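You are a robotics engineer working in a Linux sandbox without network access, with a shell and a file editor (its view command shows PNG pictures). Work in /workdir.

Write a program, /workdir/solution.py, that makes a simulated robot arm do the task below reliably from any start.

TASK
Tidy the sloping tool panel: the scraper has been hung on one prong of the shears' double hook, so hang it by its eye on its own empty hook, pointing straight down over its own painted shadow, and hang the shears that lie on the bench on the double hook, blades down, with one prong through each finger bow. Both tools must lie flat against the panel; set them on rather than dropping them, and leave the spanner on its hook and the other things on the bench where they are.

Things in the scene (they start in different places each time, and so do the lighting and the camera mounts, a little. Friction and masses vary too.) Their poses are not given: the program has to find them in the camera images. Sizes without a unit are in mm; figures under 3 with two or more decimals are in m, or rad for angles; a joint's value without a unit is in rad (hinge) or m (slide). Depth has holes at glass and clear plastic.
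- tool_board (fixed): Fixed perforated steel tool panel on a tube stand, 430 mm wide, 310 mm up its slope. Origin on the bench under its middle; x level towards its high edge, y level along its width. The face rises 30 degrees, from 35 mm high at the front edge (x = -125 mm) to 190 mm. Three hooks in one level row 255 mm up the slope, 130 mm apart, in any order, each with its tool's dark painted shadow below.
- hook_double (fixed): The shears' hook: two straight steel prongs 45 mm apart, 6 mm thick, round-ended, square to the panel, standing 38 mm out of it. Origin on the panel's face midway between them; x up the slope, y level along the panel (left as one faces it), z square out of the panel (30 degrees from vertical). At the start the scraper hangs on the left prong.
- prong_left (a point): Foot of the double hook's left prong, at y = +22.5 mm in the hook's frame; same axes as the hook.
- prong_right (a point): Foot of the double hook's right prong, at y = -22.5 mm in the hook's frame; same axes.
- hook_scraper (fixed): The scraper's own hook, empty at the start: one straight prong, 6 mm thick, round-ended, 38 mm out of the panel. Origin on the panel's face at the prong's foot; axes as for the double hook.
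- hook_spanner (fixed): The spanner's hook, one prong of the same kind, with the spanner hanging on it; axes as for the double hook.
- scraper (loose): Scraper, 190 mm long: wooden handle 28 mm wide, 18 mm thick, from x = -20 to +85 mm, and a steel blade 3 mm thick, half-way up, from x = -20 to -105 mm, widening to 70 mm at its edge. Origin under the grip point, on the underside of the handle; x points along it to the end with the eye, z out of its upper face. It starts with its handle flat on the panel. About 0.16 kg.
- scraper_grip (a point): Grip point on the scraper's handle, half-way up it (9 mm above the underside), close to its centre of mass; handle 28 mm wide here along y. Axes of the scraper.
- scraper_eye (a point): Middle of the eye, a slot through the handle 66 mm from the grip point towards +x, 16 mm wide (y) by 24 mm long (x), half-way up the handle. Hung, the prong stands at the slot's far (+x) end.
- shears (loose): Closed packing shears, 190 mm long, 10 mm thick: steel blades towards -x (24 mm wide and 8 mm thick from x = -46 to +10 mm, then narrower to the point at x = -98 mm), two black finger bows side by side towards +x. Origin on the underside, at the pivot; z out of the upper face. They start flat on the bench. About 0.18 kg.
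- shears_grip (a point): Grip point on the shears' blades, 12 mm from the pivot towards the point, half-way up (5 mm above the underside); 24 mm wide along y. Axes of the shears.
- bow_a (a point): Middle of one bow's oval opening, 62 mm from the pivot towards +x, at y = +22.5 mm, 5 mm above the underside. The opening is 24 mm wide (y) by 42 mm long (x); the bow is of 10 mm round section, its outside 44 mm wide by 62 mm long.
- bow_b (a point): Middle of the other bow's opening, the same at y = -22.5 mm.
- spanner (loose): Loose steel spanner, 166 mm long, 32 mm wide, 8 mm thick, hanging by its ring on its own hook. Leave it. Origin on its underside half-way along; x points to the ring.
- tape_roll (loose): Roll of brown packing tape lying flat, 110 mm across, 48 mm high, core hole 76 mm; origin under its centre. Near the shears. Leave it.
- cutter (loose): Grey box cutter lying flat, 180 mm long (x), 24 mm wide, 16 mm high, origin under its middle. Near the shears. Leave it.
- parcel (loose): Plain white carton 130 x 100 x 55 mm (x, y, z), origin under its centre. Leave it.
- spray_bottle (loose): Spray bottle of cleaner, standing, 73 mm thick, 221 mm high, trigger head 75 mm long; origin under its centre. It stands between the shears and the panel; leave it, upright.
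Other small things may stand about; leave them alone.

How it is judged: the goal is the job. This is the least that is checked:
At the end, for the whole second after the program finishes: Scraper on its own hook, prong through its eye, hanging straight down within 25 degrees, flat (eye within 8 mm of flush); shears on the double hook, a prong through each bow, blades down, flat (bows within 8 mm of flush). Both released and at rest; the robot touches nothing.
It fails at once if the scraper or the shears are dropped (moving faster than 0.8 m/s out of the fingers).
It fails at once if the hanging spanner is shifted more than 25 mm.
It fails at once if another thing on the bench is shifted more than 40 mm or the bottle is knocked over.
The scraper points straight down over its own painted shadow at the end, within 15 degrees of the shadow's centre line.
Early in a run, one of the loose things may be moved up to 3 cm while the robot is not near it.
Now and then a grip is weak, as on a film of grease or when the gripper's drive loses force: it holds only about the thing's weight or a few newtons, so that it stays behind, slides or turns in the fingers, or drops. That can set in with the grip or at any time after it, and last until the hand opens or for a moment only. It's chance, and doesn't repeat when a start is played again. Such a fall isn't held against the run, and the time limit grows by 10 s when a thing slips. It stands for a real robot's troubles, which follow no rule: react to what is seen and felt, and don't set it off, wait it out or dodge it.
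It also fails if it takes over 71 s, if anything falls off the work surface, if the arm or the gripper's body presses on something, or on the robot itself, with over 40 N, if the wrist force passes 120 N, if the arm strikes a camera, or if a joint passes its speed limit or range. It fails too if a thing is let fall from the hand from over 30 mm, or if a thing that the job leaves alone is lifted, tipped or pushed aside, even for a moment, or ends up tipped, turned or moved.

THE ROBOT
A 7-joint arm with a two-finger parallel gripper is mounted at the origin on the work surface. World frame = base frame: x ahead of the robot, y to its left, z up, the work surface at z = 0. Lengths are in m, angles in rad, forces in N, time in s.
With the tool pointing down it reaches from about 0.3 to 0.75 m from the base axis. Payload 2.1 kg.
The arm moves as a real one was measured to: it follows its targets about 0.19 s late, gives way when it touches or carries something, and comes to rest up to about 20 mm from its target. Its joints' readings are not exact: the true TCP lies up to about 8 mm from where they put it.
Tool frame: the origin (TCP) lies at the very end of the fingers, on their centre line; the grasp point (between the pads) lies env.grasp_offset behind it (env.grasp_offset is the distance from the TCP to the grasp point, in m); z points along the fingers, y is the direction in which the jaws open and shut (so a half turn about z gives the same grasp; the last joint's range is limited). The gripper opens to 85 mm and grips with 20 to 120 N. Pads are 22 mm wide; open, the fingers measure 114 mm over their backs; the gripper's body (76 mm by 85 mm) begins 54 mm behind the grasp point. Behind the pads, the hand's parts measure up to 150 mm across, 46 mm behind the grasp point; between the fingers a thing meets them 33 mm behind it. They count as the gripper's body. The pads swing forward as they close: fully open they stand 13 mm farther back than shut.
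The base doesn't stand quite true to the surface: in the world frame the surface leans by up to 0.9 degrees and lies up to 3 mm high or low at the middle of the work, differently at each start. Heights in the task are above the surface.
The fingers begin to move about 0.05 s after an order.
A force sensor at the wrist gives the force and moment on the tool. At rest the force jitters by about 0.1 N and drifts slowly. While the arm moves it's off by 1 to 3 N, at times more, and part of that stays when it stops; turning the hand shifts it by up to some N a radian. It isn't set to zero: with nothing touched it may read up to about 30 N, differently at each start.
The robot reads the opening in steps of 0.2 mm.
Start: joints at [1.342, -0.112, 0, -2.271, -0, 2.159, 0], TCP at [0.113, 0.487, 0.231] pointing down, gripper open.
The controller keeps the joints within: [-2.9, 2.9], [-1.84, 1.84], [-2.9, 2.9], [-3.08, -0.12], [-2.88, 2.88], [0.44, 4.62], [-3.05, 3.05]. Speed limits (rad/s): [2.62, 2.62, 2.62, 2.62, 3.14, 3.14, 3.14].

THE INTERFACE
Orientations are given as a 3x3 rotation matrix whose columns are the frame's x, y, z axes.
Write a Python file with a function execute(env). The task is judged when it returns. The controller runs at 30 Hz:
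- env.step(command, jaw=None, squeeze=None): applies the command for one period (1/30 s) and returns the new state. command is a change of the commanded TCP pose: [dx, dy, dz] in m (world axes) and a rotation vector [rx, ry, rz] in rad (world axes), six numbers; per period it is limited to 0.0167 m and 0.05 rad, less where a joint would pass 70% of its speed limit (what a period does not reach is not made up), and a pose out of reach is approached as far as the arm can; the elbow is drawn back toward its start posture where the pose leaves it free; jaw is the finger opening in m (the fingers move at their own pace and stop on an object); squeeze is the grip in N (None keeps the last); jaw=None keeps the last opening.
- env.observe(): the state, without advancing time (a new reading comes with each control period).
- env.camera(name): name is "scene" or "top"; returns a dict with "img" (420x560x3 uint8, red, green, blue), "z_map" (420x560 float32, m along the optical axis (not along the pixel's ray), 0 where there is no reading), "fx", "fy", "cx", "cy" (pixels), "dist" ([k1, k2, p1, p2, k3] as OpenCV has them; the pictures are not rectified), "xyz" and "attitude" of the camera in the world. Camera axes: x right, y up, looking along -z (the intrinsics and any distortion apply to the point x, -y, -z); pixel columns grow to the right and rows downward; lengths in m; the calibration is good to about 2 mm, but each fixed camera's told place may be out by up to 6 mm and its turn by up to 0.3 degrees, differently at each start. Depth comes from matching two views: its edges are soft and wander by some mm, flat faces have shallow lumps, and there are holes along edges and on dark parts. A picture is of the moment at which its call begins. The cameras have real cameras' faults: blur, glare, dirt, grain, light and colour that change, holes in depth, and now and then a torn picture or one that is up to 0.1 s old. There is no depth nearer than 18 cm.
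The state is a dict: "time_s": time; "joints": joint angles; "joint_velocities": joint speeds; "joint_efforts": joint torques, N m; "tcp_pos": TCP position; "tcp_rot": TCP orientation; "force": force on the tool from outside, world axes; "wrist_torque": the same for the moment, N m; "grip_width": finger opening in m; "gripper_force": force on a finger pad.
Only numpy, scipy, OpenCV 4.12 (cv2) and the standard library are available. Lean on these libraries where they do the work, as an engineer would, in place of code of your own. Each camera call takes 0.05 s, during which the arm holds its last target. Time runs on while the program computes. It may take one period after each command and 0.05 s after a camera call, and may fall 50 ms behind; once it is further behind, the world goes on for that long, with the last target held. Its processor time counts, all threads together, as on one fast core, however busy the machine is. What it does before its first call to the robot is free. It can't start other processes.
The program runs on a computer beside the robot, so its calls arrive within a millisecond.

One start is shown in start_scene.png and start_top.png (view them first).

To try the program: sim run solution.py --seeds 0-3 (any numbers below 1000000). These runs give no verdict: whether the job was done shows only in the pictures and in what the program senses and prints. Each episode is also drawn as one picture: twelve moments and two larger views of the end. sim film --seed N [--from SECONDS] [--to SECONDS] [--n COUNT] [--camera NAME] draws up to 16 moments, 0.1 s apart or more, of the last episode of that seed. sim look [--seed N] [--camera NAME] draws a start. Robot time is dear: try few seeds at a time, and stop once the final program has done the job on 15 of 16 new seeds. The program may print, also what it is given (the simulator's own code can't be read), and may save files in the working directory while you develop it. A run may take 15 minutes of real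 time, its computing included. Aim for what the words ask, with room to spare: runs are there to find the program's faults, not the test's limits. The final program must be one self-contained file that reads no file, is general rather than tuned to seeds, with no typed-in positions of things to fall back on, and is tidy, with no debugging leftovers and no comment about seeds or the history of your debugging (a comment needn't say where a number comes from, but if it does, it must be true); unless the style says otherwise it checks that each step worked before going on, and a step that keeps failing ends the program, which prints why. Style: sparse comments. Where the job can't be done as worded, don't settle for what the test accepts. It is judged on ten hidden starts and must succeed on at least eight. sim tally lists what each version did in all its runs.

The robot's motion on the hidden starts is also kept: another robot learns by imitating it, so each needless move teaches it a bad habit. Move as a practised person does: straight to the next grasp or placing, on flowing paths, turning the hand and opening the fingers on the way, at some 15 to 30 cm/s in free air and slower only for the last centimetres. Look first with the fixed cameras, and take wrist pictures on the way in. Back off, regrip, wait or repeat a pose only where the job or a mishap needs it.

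View /workdir/start_scene.png

View /workdir/start_top.png

```bash
cd /workdir; ls -la; sim --help; nproc; python3 -c "import numpy, scipy, cv2; print(numpy.__version__, scipy.__version__, cv2.__version__)"; python3 -c "import matplotlib"
```

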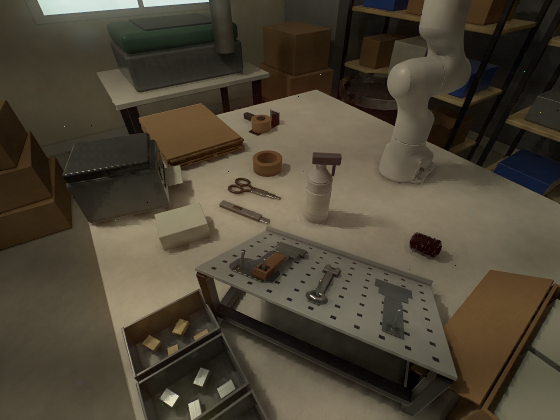

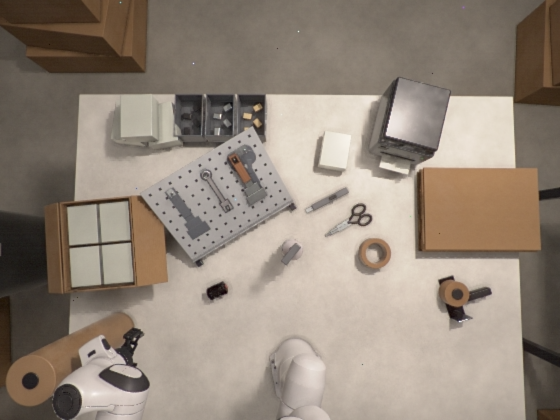

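```text
total 552
drwxr-xr-x  3 agent agent   4096 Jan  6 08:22 .
drwxr-xr-x 23 root  root    4096 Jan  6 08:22 ..
drwxr-xr-x  2 agent agent   4096 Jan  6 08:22 pics
-rw-r--r--  1 agent agent 285196 Jan  1  1970 start_scene.png
-rw-r--r--  1 agent agent 265891 Jan  1  1970 start_top.png
usage: sim [-h] {run,look,film,tally} ...

positional arguments:
  {run,look,film,tally}

options:
  -h, --help            show this help message and exit
4
2.3.5 1.16.1 4.12.0
Traceback (most recent call last):
  File "<string>", line 1, in <module>
    import matplotlib
ModuleNotFoundError: No module named 'matplotlib'
```

```bash
cd /workdir; for c in run look film tally; do sim $c --help; done; ls pics; sim tally
```

```text
usage: sim run [-h] [--seeds SEEDS] [--film] program

positional arguments:
  program

options:
  -h, --help     show this help message and exit
  --seeds SEEDS
  --film
usage: sim look [-h] [--seed SEED] [--camera CAMERA]

options:
  -h, --help       show this help message and exit
  --seed SEED
  --camera CAMERA
usage: sim film [-h] [--seed SEED] [--from START] [--to STOP] [--n N]
                [--camera CAMERA]

options:
  -h, --help       show this help message and exit
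  --seed SEED
  --from START
  --to STOP
  --n N
  --camera CAMERA
usage: sim tally [-h] [program]

positional arguments:
  program

options:
  -h, --help  show this help message and exit
no runs yet
```

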